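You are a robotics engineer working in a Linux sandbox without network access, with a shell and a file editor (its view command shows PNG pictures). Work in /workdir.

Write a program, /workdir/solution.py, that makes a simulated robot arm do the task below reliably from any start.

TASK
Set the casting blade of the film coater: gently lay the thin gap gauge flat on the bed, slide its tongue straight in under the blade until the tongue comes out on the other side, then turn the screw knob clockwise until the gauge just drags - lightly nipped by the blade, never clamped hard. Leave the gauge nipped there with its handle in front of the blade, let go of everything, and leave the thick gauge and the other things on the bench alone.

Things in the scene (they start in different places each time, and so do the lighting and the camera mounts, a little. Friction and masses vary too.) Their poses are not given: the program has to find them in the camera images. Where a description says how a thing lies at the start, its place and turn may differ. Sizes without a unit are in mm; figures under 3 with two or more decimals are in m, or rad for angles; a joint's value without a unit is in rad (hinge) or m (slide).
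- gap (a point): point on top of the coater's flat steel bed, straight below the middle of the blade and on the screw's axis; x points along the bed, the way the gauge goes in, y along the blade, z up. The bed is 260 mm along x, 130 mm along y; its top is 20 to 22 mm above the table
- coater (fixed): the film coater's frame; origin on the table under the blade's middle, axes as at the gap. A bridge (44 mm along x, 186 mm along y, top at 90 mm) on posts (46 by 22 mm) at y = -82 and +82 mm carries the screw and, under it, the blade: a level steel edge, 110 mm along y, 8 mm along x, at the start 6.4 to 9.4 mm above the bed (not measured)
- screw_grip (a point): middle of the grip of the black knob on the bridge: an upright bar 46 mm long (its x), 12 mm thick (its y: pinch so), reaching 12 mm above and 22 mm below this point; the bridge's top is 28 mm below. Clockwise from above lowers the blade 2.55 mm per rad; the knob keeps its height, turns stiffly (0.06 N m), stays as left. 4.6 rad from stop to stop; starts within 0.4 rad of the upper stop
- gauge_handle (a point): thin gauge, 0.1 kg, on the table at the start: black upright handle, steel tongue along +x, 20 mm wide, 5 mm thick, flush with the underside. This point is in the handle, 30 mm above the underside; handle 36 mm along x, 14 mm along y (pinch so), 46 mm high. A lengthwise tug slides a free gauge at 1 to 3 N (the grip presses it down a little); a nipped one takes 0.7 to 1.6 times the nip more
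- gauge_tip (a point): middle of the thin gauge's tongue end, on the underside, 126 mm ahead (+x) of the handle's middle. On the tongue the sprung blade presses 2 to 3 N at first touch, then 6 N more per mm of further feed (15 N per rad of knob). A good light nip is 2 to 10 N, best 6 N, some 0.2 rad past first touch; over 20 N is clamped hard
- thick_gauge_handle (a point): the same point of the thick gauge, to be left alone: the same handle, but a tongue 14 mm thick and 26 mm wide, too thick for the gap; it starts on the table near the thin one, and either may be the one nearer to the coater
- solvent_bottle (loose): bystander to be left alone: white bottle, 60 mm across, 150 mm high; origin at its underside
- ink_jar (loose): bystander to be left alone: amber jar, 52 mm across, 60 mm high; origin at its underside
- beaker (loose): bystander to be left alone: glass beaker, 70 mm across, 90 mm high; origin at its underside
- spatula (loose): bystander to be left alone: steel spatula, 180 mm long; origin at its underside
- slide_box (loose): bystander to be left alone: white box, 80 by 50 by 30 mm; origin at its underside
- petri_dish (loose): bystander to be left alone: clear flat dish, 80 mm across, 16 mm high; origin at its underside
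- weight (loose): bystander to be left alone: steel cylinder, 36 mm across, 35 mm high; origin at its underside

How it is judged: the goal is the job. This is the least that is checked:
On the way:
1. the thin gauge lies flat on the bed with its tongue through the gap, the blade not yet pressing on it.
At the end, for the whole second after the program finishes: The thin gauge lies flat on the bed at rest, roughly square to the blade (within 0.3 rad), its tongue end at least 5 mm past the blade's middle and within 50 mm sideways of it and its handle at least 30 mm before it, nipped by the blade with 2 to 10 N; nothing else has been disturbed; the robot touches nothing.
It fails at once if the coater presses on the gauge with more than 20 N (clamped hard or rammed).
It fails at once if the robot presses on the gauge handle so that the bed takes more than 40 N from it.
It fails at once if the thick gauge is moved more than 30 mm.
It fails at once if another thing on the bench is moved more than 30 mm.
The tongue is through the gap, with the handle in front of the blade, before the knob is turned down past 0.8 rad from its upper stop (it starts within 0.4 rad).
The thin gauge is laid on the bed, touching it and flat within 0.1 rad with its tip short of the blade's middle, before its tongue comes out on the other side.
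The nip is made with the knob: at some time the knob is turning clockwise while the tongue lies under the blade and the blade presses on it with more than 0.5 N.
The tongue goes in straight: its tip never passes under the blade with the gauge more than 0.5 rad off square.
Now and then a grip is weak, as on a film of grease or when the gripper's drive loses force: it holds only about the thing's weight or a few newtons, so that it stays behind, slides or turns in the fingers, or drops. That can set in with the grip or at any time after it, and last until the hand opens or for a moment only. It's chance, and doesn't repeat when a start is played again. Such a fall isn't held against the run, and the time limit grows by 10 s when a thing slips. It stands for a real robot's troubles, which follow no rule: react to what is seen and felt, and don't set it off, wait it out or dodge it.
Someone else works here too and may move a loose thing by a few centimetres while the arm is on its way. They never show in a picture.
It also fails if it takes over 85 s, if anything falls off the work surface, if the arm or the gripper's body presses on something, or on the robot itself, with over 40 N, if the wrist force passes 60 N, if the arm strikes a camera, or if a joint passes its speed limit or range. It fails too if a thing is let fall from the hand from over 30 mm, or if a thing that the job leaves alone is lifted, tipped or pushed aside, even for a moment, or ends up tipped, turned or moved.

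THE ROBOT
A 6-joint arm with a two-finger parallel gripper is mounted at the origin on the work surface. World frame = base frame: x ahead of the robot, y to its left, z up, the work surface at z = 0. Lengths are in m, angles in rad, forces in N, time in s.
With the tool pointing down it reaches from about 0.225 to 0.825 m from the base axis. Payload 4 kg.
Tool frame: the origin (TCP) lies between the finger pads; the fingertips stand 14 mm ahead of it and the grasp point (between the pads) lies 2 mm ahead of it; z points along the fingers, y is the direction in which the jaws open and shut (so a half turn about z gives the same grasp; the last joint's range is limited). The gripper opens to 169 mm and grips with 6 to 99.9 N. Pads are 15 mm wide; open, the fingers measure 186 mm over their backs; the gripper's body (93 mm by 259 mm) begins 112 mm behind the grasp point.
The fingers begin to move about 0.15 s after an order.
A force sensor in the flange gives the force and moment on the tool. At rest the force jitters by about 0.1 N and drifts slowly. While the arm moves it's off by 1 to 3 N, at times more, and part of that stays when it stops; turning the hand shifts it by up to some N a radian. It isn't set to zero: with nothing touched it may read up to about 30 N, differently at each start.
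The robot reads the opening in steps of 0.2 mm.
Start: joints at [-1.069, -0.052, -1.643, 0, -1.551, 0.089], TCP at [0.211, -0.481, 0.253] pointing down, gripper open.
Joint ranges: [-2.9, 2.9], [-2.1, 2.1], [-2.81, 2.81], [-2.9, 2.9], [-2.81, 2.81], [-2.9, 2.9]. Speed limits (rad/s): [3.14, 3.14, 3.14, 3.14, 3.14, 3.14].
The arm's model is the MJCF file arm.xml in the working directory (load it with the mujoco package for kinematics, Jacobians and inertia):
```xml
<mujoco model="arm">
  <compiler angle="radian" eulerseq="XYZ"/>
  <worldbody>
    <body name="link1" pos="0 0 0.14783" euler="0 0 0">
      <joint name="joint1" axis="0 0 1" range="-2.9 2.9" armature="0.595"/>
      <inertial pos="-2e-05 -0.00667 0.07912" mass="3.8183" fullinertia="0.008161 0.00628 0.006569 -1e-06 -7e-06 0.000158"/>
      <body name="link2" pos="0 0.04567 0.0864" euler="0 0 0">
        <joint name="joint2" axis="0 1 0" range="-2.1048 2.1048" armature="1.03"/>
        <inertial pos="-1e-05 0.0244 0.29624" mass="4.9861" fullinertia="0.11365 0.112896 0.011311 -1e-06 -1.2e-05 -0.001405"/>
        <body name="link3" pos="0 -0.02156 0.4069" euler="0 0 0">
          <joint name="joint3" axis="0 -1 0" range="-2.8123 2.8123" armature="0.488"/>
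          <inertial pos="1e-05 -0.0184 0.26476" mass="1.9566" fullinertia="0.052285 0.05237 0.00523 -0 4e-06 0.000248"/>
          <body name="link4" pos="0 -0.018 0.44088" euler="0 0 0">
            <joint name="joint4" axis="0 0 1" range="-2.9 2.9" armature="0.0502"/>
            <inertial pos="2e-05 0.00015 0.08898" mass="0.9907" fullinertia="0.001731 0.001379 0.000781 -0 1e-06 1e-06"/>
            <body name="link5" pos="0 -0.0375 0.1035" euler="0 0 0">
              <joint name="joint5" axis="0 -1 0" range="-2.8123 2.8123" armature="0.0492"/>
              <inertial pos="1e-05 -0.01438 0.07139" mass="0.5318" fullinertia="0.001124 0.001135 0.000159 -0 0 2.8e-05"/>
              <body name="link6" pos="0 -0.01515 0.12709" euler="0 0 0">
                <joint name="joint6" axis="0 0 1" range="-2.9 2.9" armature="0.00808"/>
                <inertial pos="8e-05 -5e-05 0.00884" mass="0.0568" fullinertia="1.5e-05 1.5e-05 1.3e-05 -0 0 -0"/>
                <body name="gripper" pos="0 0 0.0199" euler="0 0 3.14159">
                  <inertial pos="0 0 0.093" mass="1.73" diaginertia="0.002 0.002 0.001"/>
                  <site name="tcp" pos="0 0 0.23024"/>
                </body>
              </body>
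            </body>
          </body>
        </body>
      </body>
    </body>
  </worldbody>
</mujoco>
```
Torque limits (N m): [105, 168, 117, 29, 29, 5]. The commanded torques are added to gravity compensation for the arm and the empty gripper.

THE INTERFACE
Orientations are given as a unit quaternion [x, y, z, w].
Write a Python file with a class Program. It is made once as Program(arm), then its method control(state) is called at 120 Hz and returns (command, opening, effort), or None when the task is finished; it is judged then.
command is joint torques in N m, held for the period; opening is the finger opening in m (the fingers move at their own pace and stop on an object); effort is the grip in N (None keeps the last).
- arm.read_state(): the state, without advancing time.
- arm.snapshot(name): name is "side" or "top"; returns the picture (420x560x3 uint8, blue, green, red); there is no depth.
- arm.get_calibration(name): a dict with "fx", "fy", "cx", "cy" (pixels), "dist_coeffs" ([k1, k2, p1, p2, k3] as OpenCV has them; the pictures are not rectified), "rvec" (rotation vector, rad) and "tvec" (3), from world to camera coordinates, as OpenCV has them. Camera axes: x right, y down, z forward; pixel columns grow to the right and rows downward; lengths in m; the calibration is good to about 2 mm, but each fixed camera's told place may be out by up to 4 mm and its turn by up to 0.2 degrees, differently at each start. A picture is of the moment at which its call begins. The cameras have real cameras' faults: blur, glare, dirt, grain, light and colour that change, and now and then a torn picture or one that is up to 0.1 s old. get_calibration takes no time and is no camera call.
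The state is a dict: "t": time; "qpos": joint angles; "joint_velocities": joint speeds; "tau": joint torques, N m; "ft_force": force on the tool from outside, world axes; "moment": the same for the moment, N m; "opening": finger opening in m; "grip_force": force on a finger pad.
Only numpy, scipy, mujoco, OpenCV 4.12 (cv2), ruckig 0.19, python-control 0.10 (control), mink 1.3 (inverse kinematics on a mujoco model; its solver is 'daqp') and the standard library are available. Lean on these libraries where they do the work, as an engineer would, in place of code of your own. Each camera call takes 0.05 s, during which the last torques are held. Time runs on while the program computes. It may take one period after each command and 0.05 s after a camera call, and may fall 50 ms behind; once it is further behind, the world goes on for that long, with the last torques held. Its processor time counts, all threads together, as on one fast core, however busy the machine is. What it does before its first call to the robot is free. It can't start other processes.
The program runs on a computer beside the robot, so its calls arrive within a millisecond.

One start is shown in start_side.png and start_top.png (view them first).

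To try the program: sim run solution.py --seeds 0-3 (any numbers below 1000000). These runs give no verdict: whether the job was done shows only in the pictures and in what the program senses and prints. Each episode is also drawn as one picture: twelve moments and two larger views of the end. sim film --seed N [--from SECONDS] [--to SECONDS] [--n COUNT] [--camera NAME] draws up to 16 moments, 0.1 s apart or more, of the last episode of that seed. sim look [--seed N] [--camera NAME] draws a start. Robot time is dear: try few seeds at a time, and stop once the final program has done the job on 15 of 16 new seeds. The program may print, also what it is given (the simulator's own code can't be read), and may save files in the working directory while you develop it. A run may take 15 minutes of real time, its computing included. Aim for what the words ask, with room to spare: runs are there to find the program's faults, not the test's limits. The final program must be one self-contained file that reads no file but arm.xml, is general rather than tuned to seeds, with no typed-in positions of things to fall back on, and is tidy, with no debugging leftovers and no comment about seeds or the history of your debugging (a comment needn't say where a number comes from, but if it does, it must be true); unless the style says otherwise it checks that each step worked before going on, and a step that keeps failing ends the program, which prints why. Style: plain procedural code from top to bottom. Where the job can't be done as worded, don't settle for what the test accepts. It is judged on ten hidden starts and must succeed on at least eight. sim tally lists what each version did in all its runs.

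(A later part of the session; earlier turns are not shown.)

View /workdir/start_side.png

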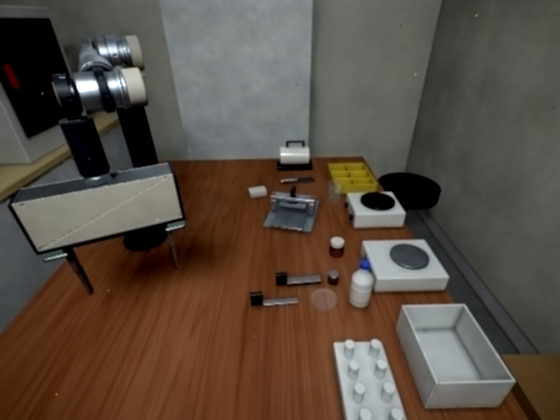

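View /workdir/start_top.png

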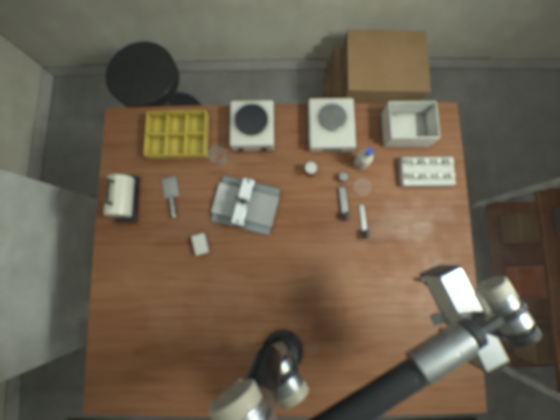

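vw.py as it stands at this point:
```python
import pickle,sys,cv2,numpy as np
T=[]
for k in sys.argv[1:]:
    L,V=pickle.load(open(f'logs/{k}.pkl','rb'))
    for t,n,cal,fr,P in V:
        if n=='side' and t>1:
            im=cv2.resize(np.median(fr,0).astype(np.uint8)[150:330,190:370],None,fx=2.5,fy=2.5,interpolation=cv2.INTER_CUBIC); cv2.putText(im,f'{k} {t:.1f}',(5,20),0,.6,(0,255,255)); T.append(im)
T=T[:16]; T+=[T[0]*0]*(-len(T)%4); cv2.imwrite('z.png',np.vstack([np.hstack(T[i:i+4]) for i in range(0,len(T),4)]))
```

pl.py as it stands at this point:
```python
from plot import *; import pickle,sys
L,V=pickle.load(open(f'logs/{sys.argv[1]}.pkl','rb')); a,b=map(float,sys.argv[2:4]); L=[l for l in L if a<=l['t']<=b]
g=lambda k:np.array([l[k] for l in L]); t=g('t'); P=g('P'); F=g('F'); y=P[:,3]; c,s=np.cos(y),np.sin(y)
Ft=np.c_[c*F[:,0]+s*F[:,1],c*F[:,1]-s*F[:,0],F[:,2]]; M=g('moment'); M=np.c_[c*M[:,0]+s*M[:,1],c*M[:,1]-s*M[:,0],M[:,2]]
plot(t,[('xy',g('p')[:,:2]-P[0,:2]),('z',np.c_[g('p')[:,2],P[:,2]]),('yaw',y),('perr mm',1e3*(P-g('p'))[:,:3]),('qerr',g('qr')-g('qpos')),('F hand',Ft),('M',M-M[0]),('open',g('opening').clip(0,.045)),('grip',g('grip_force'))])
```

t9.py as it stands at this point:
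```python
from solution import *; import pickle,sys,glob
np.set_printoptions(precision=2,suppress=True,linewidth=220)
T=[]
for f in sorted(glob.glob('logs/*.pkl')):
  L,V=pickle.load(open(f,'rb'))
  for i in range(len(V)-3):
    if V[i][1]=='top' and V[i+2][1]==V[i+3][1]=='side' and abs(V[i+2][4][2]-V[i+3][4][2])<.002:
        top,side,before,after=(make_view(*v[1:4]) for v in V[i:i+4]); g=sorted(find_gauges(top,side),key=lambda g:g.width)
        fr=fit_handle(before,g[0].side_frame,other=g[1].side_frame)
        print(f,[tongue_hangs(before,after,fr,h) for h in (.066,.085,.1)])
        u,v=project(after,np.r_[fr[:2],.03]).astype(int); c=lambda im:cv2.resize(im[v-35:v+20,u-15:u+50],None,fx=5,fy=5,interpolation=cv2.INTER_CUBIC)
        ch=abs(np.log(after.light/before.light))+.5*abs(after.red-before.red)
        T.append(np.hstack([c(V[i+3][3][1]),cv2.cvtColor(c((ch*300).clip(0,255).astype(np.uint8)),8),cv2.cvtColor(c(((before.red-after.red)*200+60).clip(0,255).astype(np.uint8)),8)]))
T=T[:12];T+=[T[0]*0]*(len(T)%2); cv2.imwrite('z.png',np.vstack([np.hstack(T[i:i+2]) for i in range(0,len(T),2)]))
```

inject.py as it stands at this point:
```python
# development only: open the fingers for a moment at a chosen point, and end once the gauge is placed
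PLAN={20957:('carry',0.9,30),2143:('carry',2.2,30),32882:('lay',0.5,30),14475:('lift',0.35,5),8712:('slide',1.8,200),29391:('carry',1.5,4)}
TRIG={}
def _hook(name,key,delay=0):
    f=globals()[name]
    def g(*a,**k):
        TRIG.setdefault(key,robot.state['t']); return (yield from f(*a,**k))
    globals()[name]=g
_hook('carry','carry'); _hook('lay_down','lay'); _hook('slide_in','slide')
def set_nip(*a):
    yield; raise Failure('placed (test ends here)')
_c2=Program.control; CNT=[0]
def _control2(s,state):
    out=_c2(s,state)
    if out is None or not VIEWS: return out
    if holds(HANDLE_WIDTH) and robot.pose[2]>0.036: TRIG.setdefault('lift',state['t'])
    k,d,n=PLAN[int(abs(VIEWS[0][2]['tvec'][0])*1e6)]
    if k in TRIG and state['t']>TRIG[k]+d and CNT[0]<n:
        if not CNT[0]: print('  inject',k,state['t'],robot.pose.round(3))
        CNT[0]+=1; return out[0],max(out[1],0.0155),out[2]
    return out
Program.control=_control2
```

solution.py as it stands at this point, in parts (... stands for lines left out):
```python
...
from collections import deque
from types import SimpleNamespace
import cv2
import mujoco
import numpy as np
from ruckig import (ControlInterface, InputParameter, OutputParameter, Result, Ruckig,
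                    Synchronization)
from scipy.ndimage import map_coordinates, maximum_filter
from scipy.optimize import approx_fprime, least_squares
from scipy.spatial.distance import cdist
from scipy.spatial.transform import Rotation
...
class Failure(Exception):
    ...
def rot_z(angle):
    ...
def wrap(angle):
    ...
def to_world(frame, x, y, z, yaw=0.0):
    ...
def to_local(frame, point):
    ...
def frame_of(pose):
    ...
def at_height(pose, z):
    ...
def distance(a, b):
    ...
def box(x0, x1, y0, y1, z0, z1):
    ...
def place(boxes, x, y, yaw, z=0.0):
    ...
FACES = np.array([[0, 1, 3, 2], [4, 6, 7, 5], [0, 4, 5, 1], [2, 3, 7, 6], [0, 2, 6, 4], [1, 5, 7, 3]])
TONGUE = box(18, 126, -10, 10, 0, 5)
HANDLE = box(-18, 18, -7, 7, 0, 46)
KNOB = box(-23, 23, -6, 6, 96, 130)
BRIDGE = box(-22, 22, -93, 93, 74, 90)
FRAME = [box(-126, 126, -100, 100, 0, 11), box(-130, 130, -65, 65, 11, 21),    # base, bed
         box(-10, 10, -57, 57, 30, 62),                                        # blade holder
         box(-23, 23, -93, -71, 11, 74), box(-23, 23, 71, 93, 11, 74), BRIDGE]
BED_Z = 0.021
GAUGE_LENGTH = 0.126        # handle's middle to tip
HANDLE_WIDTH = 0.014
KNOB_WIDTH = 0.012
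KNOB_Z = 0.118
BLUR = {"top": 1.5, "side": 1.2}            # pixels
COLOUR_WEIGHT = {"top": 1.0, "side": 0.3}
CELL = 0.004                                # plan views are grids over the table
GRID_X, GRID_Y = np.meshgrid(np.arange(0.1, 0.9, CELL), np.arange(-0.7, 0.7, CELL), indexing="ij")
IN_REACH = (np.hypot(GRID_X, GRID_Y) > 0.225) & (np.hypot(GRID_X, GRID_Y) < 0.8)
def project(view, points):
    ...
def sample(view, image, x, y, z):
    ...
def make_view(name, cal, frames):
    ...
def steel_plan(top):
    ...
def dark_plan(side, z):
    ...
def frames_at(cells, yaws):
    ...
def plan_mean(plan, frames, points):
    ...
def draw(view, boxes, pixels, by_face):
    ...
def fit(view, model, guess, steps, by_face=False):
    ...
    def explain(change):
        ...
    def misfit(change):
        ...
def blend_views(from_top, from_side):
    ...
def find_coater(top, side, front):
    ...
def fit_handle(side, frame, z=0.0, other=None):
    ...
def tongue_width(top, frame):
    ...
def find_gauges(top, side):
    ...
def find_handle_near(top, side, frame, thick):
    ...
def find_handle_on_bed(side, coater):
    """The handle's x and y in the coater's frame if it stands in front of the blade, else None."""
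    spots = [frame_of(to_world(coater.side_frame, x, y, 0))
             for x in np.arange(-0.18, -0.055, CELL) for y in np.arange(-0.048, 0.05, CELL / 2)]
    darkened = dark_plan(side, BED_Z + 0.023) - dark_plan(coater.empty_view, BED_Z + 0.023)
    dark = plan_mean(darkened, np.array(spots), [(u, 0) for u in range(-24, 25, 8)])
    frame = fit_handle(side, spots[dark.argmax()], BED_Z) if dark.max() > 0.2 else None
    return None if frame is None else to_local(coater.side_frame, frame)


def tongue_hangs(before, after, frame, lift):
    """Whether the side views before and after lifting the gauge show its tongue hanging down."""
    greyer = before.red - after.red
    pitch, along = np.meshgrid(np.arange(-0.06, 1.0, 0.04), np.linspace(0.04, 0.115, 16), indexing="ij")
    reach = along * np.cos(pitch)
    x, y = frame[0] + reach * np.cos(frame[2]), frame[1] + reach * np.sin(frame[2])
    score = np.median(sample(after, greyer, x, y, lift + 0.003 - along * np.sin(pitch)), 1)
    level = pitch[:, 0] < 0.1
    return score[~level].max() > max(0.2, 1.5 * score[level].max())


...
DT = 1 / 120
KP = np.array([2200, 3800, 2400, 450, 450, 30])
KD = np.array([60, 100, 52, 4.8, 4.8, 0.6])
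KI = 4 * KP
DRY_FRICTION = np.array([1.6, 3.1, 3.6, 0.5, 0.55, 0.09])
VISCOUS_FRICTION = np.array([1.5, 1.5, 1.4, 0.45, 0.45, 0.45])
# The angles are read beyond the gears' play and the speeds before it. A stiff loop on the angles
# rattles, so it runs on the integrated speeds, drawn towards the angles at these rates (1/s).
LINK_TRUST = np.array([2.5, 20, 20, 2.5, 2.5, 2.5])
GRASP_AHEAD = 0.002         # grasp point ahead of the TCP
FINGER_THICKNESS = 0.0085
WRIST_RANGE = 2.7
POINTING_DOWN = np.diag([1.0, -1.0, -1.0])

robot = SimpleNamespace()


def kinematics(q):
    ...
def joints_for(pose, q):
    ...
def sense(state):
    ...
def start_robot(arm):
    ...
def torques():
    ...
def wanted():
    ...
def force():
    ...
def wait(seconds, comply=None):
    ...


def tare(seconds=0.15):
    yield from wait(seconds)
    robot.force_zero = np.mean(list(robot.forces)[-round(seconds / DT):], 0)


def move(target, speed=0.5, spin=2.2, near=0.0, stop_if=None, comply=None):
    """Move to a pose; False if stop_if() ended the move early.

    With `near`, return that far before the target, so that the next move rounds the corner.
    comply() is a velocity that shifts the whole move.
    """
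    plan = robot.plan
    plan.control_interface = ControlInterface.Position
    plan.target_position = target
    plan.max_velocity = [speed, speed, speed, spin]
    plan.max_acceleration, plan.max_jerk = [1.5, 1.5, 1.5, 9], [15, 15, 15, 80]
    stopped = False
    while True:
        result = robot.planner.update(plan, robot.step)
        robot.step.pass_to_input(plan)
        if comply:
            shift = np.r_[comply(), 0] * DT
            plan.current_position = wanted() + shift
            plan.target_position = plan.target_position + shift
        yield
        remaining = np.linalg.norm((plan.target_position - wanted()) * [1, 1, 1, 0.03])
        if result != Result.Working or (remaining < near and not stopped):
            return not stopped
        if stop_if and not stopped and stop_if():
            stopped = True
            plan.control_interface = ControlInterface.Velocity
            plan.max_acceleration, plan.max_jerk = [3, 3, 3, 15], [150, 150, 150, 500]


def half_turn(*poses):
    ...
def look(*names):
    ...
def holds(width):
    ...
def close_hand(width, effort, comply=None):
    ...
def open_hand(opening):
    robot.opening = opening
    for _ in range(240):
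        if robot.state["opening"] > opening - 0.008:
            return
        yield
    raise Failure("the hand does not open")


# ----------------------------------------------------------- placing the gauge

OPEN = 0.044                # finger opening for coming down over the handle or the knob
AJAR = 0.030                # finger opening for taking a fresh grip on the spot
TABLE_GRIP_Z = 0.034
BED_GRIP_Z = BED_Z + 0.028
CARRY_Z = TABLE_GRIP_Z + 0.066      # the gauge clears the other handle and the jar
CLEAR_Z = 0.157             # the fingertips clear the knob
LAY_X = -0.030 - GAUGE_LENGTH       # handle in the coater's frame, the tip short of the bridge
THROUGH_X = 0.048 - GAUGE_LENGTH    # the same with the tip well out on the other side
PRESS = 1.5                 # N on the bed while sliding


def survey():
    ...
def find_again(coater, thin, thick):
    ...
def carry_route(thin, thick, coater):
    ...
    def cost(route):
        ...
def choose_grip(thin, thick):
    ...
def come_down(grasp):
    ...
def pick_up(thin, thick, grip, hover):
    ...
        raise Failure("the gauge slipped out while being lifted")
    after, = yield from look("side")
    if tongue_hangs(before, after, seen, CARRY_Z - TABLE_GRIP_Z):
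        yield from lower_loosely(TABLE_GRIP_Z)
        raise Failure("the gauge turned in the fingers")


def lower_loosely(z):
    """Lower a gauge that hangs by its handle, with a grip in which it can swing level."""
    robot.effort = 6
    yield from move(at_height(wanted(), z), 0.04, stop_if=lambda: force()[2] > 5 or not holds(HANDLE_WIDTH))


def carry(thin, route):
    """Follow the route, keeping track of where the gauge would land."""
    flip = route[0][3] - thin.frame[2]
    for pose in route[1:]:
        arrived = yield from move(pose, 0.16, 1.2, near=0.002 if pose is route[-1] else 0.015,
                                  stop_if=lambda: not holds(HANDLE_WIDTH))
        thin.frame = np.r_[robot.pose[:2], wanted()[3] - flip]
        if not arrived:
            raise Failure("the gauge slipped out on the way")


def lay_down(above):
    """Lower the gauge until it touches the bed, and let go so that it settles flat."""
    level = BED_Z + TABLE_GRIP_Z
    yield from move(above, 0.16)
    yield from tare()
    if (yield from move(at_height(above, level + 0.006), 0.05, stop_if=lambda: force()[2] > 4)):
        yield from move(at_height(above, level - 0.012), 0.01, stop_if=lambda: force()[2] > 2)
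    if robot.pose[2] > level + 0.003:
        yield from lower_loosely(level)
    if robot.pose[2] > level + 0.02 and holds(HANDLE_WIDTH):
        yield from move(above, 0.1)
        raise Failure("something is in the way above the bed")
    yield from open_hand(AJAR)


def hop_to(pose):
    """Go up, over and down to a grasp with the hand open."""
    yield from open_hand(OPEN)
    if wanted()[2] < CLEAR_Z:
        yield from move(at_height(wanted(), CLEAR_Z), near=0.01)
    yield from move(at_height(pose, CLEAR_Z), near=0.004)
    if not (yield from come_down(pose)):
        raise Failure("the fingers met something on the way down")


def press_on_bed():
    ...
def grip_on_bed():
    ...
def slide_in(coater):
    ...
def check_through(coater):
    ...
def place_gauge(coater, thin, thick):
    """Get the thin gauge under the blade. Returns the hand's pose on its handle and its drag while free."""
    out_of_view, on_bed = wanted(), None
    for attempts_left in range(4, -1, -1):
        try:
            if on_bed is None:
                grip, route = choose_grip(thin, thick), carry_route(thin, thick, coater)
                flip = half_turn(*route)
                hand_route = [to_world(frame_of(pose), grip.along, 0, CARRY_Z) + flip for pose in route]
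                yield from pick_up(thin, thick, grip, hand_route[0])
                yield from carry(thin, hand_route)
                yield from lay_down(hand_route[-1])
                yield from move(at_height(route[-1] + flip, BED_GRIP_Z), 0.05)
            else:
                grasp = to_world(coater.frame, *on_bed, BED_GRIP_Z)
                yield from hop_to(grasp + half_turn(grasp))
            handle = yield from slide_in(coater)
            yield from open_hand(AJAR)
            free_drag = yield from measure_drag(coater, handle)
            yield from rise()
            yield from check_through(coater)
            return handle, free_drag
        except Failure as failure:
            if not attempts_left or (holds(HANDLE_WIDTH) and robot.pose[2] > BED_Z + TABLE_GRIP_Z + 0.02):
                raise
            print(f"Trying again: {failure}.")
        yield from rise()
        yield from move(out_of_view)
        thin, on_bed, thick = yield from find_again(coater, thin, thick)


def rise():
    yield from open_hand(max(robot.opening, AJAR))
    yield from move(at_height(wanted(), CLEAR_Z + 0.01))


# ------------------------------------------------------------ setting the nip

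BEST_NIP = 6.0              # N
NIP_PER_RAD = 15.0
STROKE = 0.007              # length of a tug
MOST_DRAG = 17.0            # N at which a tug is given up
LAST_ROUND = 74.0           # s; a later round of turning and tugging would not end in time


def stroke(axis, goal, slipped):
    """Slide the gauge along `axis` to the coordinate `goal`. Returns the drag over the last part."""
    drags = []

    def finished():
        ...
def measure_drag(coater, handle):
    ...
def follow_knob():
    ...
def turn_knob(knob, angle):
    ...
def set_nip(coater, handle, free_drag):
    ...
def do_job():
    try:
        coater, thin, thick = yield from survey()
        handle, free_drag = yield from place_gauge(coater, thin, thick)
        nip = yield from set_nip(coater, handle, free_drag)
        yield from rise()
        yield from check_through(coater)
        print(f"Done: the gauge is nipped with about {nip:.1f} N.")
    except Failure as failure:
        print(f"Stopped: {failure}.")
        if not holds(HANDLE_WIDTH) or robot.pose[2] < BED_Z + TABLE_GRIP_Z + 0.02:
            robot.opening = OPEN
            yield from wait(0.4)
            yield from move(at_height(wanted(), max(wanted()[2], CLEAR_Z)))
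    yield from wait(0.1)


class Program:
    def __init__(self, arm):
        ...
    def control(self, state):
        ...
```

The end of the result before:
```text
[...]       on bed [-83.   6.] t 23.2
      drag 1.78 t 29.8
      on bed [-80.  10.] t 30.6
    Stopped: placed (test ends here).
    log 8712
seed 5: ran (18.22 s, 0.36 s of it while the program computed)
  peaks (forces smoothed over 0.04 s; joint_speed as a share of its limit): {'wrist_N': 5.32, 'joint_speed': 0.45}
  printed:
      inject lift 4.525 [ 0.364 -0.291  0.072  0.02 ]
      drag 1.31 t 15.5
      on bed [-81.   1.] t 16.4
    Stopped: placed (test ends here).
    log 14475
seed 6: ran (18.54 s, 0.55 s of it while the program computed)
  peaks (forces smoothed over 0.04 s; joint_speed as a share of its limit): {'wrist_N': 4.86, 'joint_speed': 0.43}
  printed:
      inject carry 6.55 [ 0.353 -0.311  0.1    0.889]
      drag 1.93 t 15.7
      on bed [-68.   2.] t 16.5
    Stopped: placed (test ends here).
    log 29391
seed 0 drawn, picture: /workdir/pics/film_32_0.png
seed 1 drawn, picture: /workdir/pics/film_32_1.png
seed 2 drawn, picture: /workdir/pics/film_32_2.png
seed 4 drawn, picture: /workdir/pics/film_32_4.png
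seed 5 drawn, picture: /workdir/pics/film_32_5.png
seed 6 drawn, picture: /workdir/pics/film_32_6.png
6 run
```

```bash
cd /workdir; python vw.py 32882 20957 ; python pl.py 32882 11 22
```

View /workdir/z.png

View /workdir/p.png

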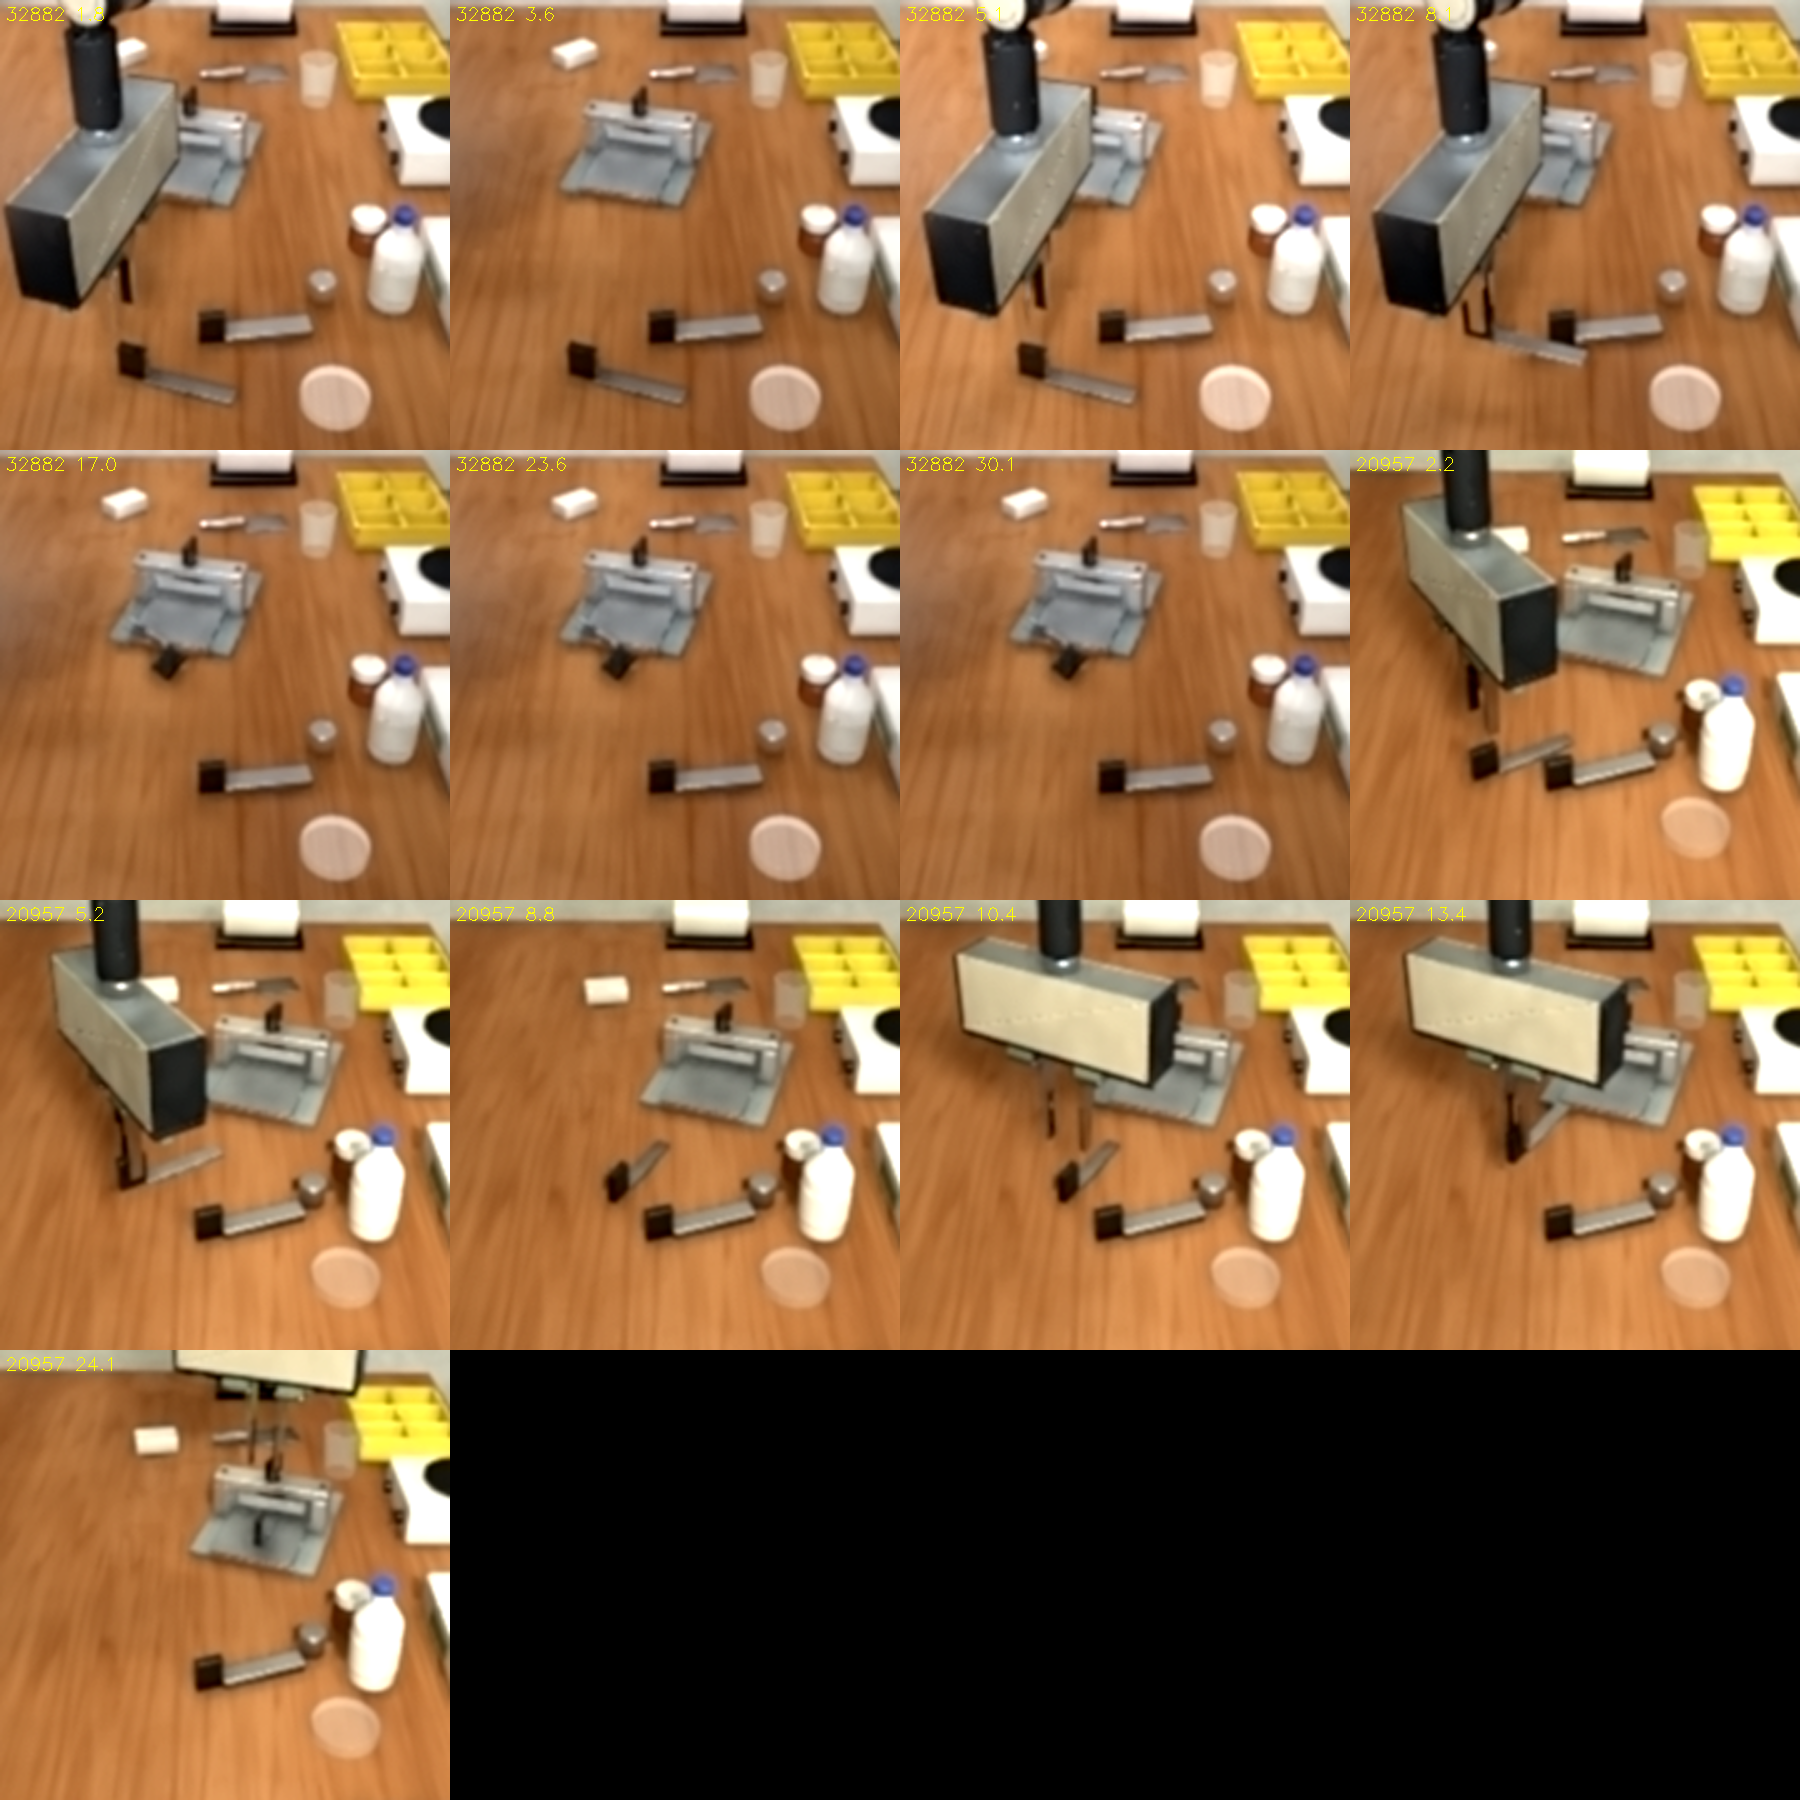

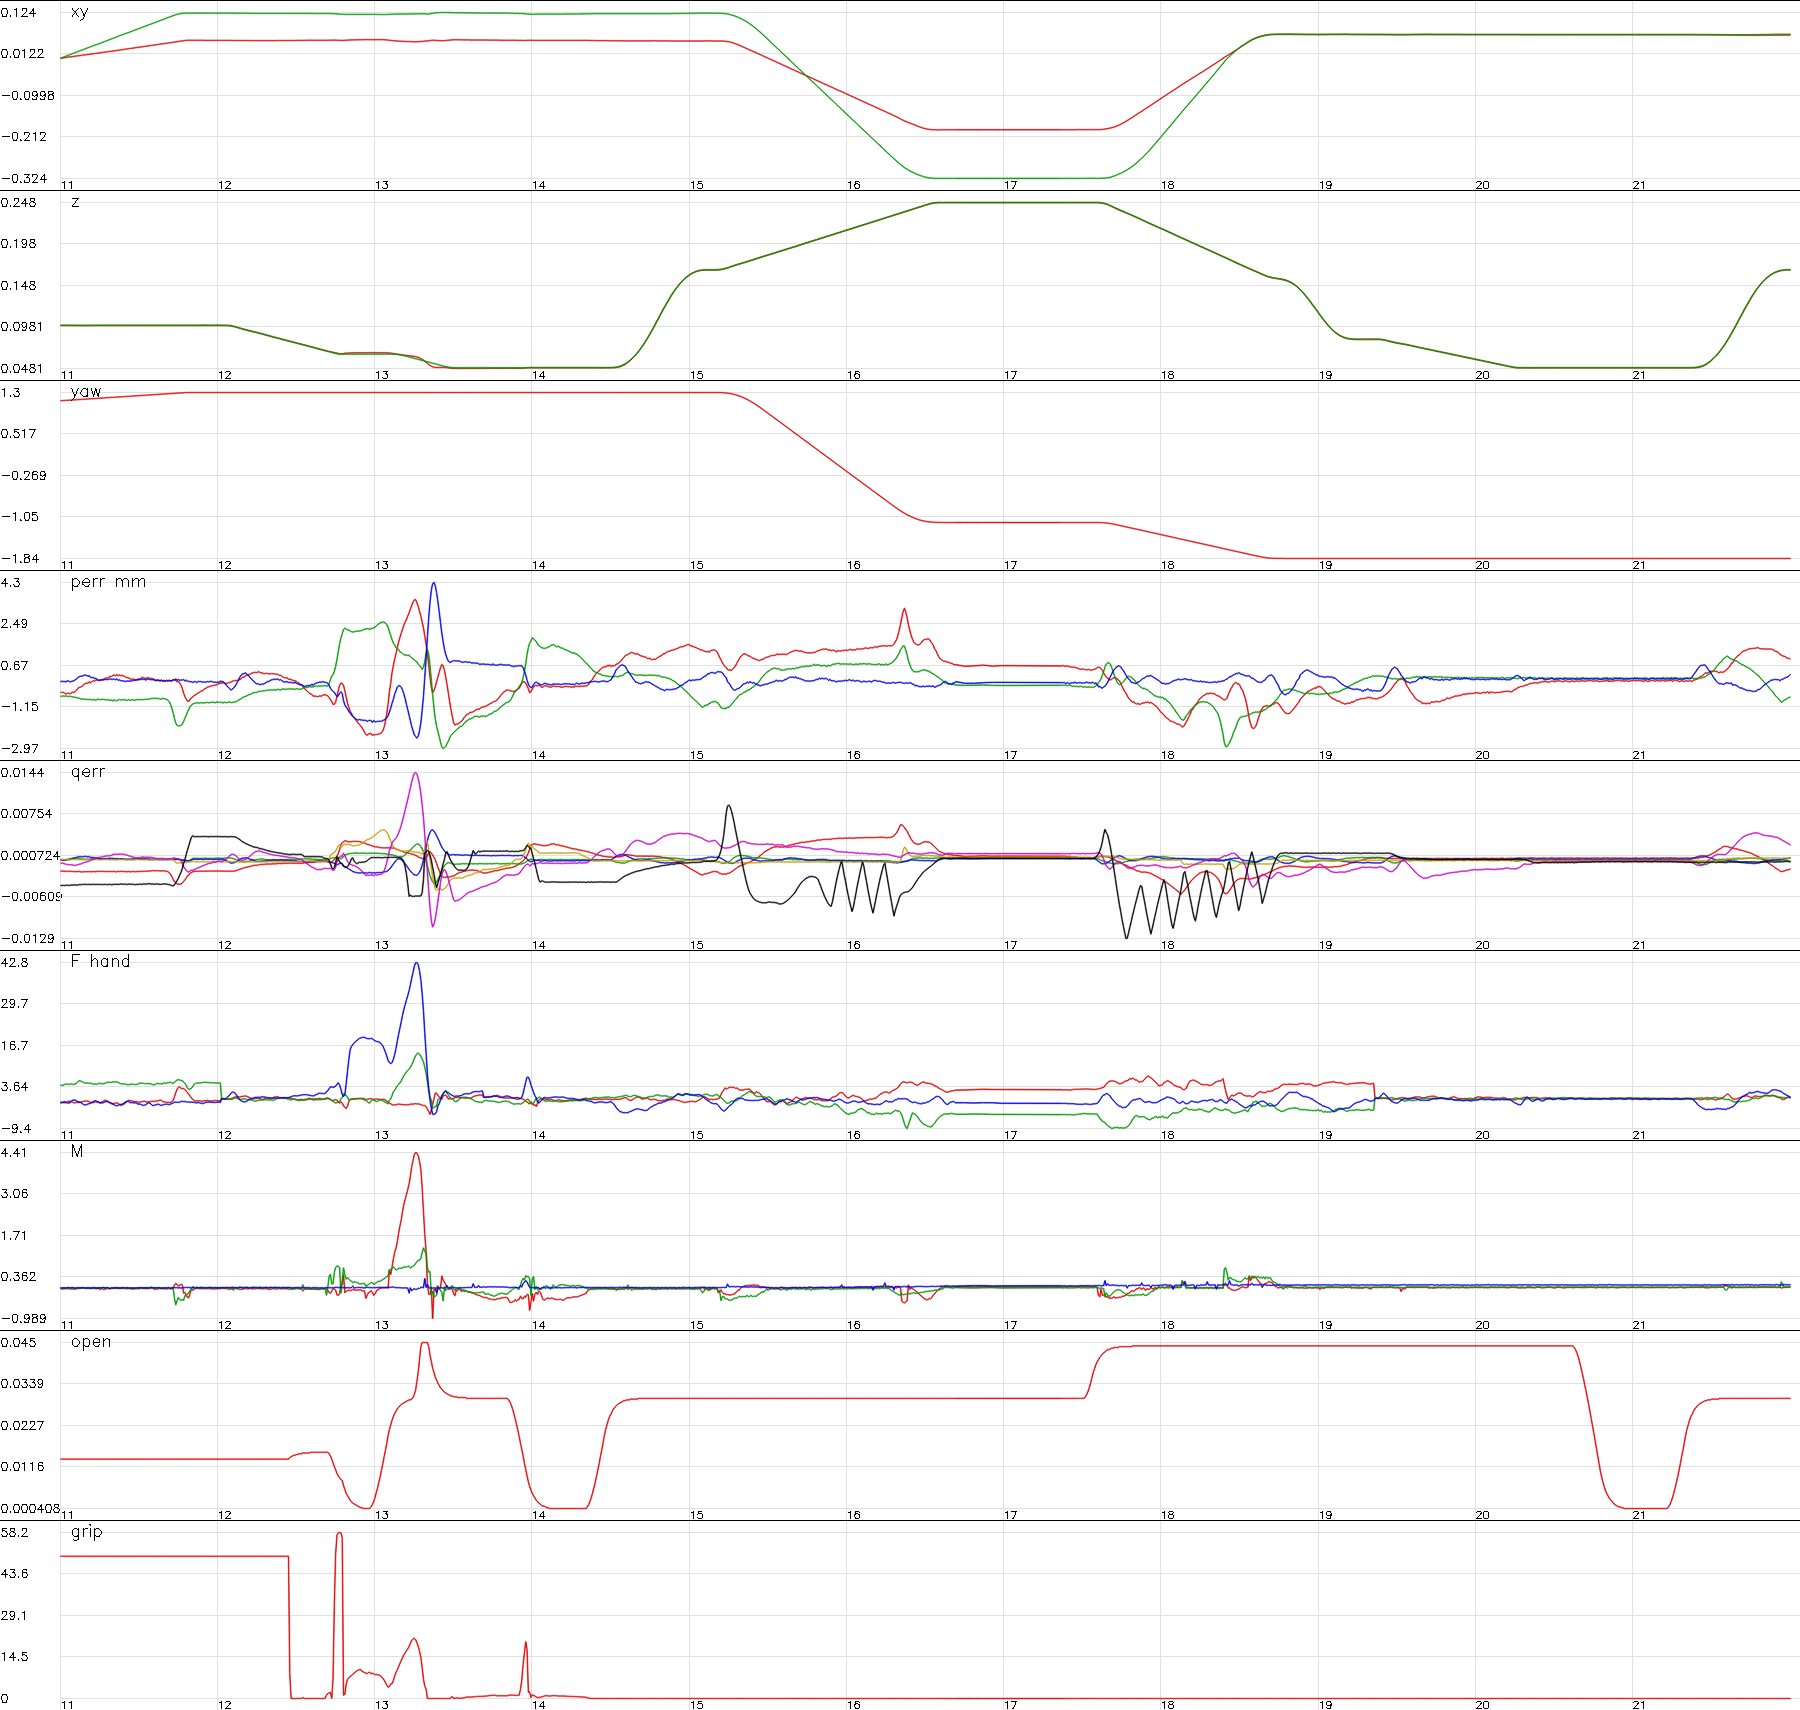

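```bash
cd /workdir; python - <<'E'
s=open('solution.py').read()
def rep(a,b):
    global s
    assert s.count(a)>=1,a
    s=s.replace(a,b)
rep('''    level = pitch[:, 0] < 0.1
    return score[~level].max() > max(0.2, 1.5 * score[level].max())''','''    return score[pitch[:, 0] > 0.2].max() > max(0.25, 1.5 * score[pitch[:, 0] < 0.1].max())''')
rep("def move(target, speed=0.5, spin=2.2,","def move(target, speed=0.4, spin=1.3,")
rep("WRIST_RANGE = 2.7","WRIST_RANGE = 2.6           # hand's yaw either side of the arm's heading")
rep('''    yield from move(at_height(pose, CLEAR_Z), near=0.004)
''','''    short_hop = distance(pose, wanted()) < 0.12
    yield from move(at_height(pose, CLEAR_Z), spin=2.1 if short_hop else 1.3, near=0.004)
''')
rep('''    return None if frame is None else to_local(coater.side_frame, frame)
''','''    if frame is None or to_local(coater.side_frame, frame)[0] < -0.19:
        return None
    return to_local(coater.side_frame, frame)
''')
a=s.index("def lower_loosely"); b=s.index("def carry(")
s=s[:a]+'''def lower_gauge(z, speed, touch):
    """Lower the held gauge to the grasp height z; False if it touched down with `touch` newtons before."""
    arrived = yield from move(at_height(wanted(), z), speed,
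                              stop_if=lambda: force()[2] > touch or not holds(HANDLE_WIDTH))
    if not holds(HANDLE_WIDTH):
        raise Failure("the gauge slipped out while being lowered")
    return arrived


def lower_loosely(z):
    """Lower a gauge whose tongue hangs, with a grip so light that it swings level."""
    robot.effort = 6
    yield from lower_gauge(z, 0.03, 5)


'''+s[b:]
a=s.index("def lay_down"); b=s.index("def hop_to")
s=s[:a]+'''def lay_down(above, handle):
    """Lower the gauge until it touches the bed, let it settle flat, and put the open fingers at `handle`."""
    level = BED_Z + TABLE_GRIP_Z
    yield from move(above, 0.16)
    yield from tare()
    if (yield from lower_gauge(level + 0.006, 0.05, 4)):
        yield from lower_gauge(level - 0.012, 0.01, 2)
    if robot.pose[2] > level + 0.003:
        yield from lower_loosely(level)
    if robot.pose[2] > HIGHEST_RELEASE:
        yield from move(above, 0.1)
        raise Failure("something is in the way above the bed")
    yield from open_hand(AJAR)
    yield from tare(0.1)
    if not (yield from move(handle, 0.03, stop_if=lambda: force()[2] > 6)):
        raise Failure("the gauge did not settle on the bed")


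'''+s[b:]
rep('''                yield from lay_down(hand_route[-1])
                yield from move(at_height(route[-1] + flip, BED_GRIP_Z), 0.05)
''','''                yield from lay_down(hand_route[-1], at_height(route[-1] + flip, BED_GRIP_Z))
''')
rep("CLEAR_Z = 0.157 ","HIGHEST_RELEASE = BED_Z + TABLE_GRIP_Z + 0.02\nCLEAR_Z = 0.157 ")
rep("(holds(HANDLE_WIDTH) and robot.pose[2] > BED_Z + TABLE_GRIP_Z + 0.02)","gauge_in_the_air()")
a=s.index("def rise():"); b=s.index("# ------------------------------------------------------------ setting")
s=s[:a]+s[b:]
rep('''def hop_to(pose):''','''def gauge_in_the_air():
    return holds(HANDLE_WIDTH) and HIGHEST_RELEASE < robot.pose[2] < KNOB_Z - 0.005


def rise():
    """Let go and lift the hand clear. Shut fingers stay shut, as they may be resting on the handle."""
    if robot.state["opening"] > 0.005:
        yield from open_hand(max(robot.opening, AJAR))
    yield from move(at_height(wanted(), max(wanted()[2], CLEAR_Z + 0.01)))


def hop_to(pose):''')
rep('''        if not holds(HANDLE_WIDTH) or robot.pose[2] < BED_Z + TABLE_GRIP_Z + 0.02:
            robot.opening = OPEN
            yield from wait(0.4)
            yield from move(at_height(wanted(), max(wanted()[2], CLEAR_Z)))
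''','''        if not gauge_in_the_air():
            yield from rise()
''')
rep('''    robot.opening = opening
    for _ in range(240):
        if robot.state["opening"] > opening - 0.008:
            return
        yield
    raise Failure("the hand does not open")
''','''    robot.opening = opening
    for _ in range(240):
        if robot.state["opening"] > opening - 0.008:
            return
        yield
    raise Failure("the hand does not open")
''')
rep("LAST_ROUND = 74.0 ","LAST_ROUND = 72.0 ")
open('solution.py','w').write(s)
s=open('inject.py').read()
s=s.replace("2143:('carry',2.2,30)","2143:('carry',3.1,30)").replace("('lift',0.35,5)","('lift',0.15,14)").replace("('carry',1.5,4)","('carry',1.5,11)")
open('inject.py','w').write(s)
E
python t9.py 2>&1 | tail -12; cat solution.py devtail.py inject.py > dev.py; sim run dev.py --seeds 1,2,5,6 2>&1 | cut -c1-260;  python vw.py 2143 29391 14475
```

View /workdir/z.png

```text
logs/20957.pkl [np.False_, np.True_, np.True_]
logs/20957.pkl [np.False_, np.False_, np.True_]
logs/2143.pkl [np.False_, np.False_, np.True_]
logs/2143.pkl [np.False_, np.False_, np.False_]
logs/29391.pkl [np.False_, np.False_, np.True_]
logs/32882.pkl [np.False_, np.False_, np.True_]
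logs/47026.pkl [np.False_, np.True_, np.True_]
logs/7993.pkl [np.False_, np.False_, np.False_]
logs/7993.pkl [np.False_, np.False_, np.False_]
logs/7993.pkl [np.False_, np.False_, np.False_]
logs/7993.pkl [np.False_, np.False_, np.False_]
logs/8712.pkl [np.False_, np.False_, np.True_]
seed 1: ran (24.8 s, 0.5 s of it while the program computed)
  peaks (forces smoothed over 0.04 s; joint_speed as a share of its limit): {'wrist_N': 5.5, 'joint_speed': 0.44}
  printed:
      inject carry 8.2 [ 0.54  -0.083  0.1    1.825]
    Trying again: the gauge slipped out while being lowered.
      on bed [-173.   -4.] t 12.4
      drag 1.55 t 22.5
      on bed [-64.  -7.] t 23.3
    Stopped: placed (test ends here).
    log 2143
seed 2: ran (28.67 s, 0.78 s of it while the program computed)
  peaks (forces smoothed over 0.04 s; joint_speed as a share of its limit): {'wrist_N': 15.23, 'joint_speed': 0.56}; upsets: ['gauge was moved 19 mm at 1.1 s']
  printed:
    Trying again: the gauge has been moved.
      inject lay 12.5167 [ 0.451 -0.034  0.089  1.304]
    Trying again: the gauge slipped out while being lowered.
      on bed [-165.   -7.] t 16.4
      drag 1.65 t 26.2
      on bed [-69. -11.] t 27.0
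    Stopped: placed (test ends here).
    log 32882
seed 5: ran (25.44 s, 0.68 s of it while the program computed)
  peaks (forces smoothed over 0.04 s; joint_speed as a share of its limit): {'wrist_N': 4.82, 'joint_speed': 0.43}
  printed:
      inject lift 4.6083 [ 0.365 -0.292  0.052  0.018]
    Trying again: the gauge slipped out while being lifted.
      drag 1.56 t 23.0
      on bed [-80.   1.] t 23.9
    Stopped: placed (test ends here).
    log 14475
seed 6: ran (27.03 s, 0.76 s of it while the program computed)
  peaks (forces smoothed over 0.04 s; joint_speed as a share of its limit): {'wrist_N': 7.66, 'joint_speed': 0.67}
  printed:
      inject carry 6.4 [ 0.353 -0.311  0.1    0.887]
    Trying again: the gauge slipped out on the way.
      drag 1.88 t 24.6
      on bed [-68.   2.] t 25.5
    Stopped: placed (test ends here).
    log 29391
seed 1 drawn, picture: /workdir/pics/film_36_1.png
seed 2 drawn, picture: /workdir/pics/film_36_2.png
seed 5 drawn, picture: /workdir/pics/film_36_5.png
seed 6 drawn, picture: /workdir/pics/film_36_6.png
4 run
```

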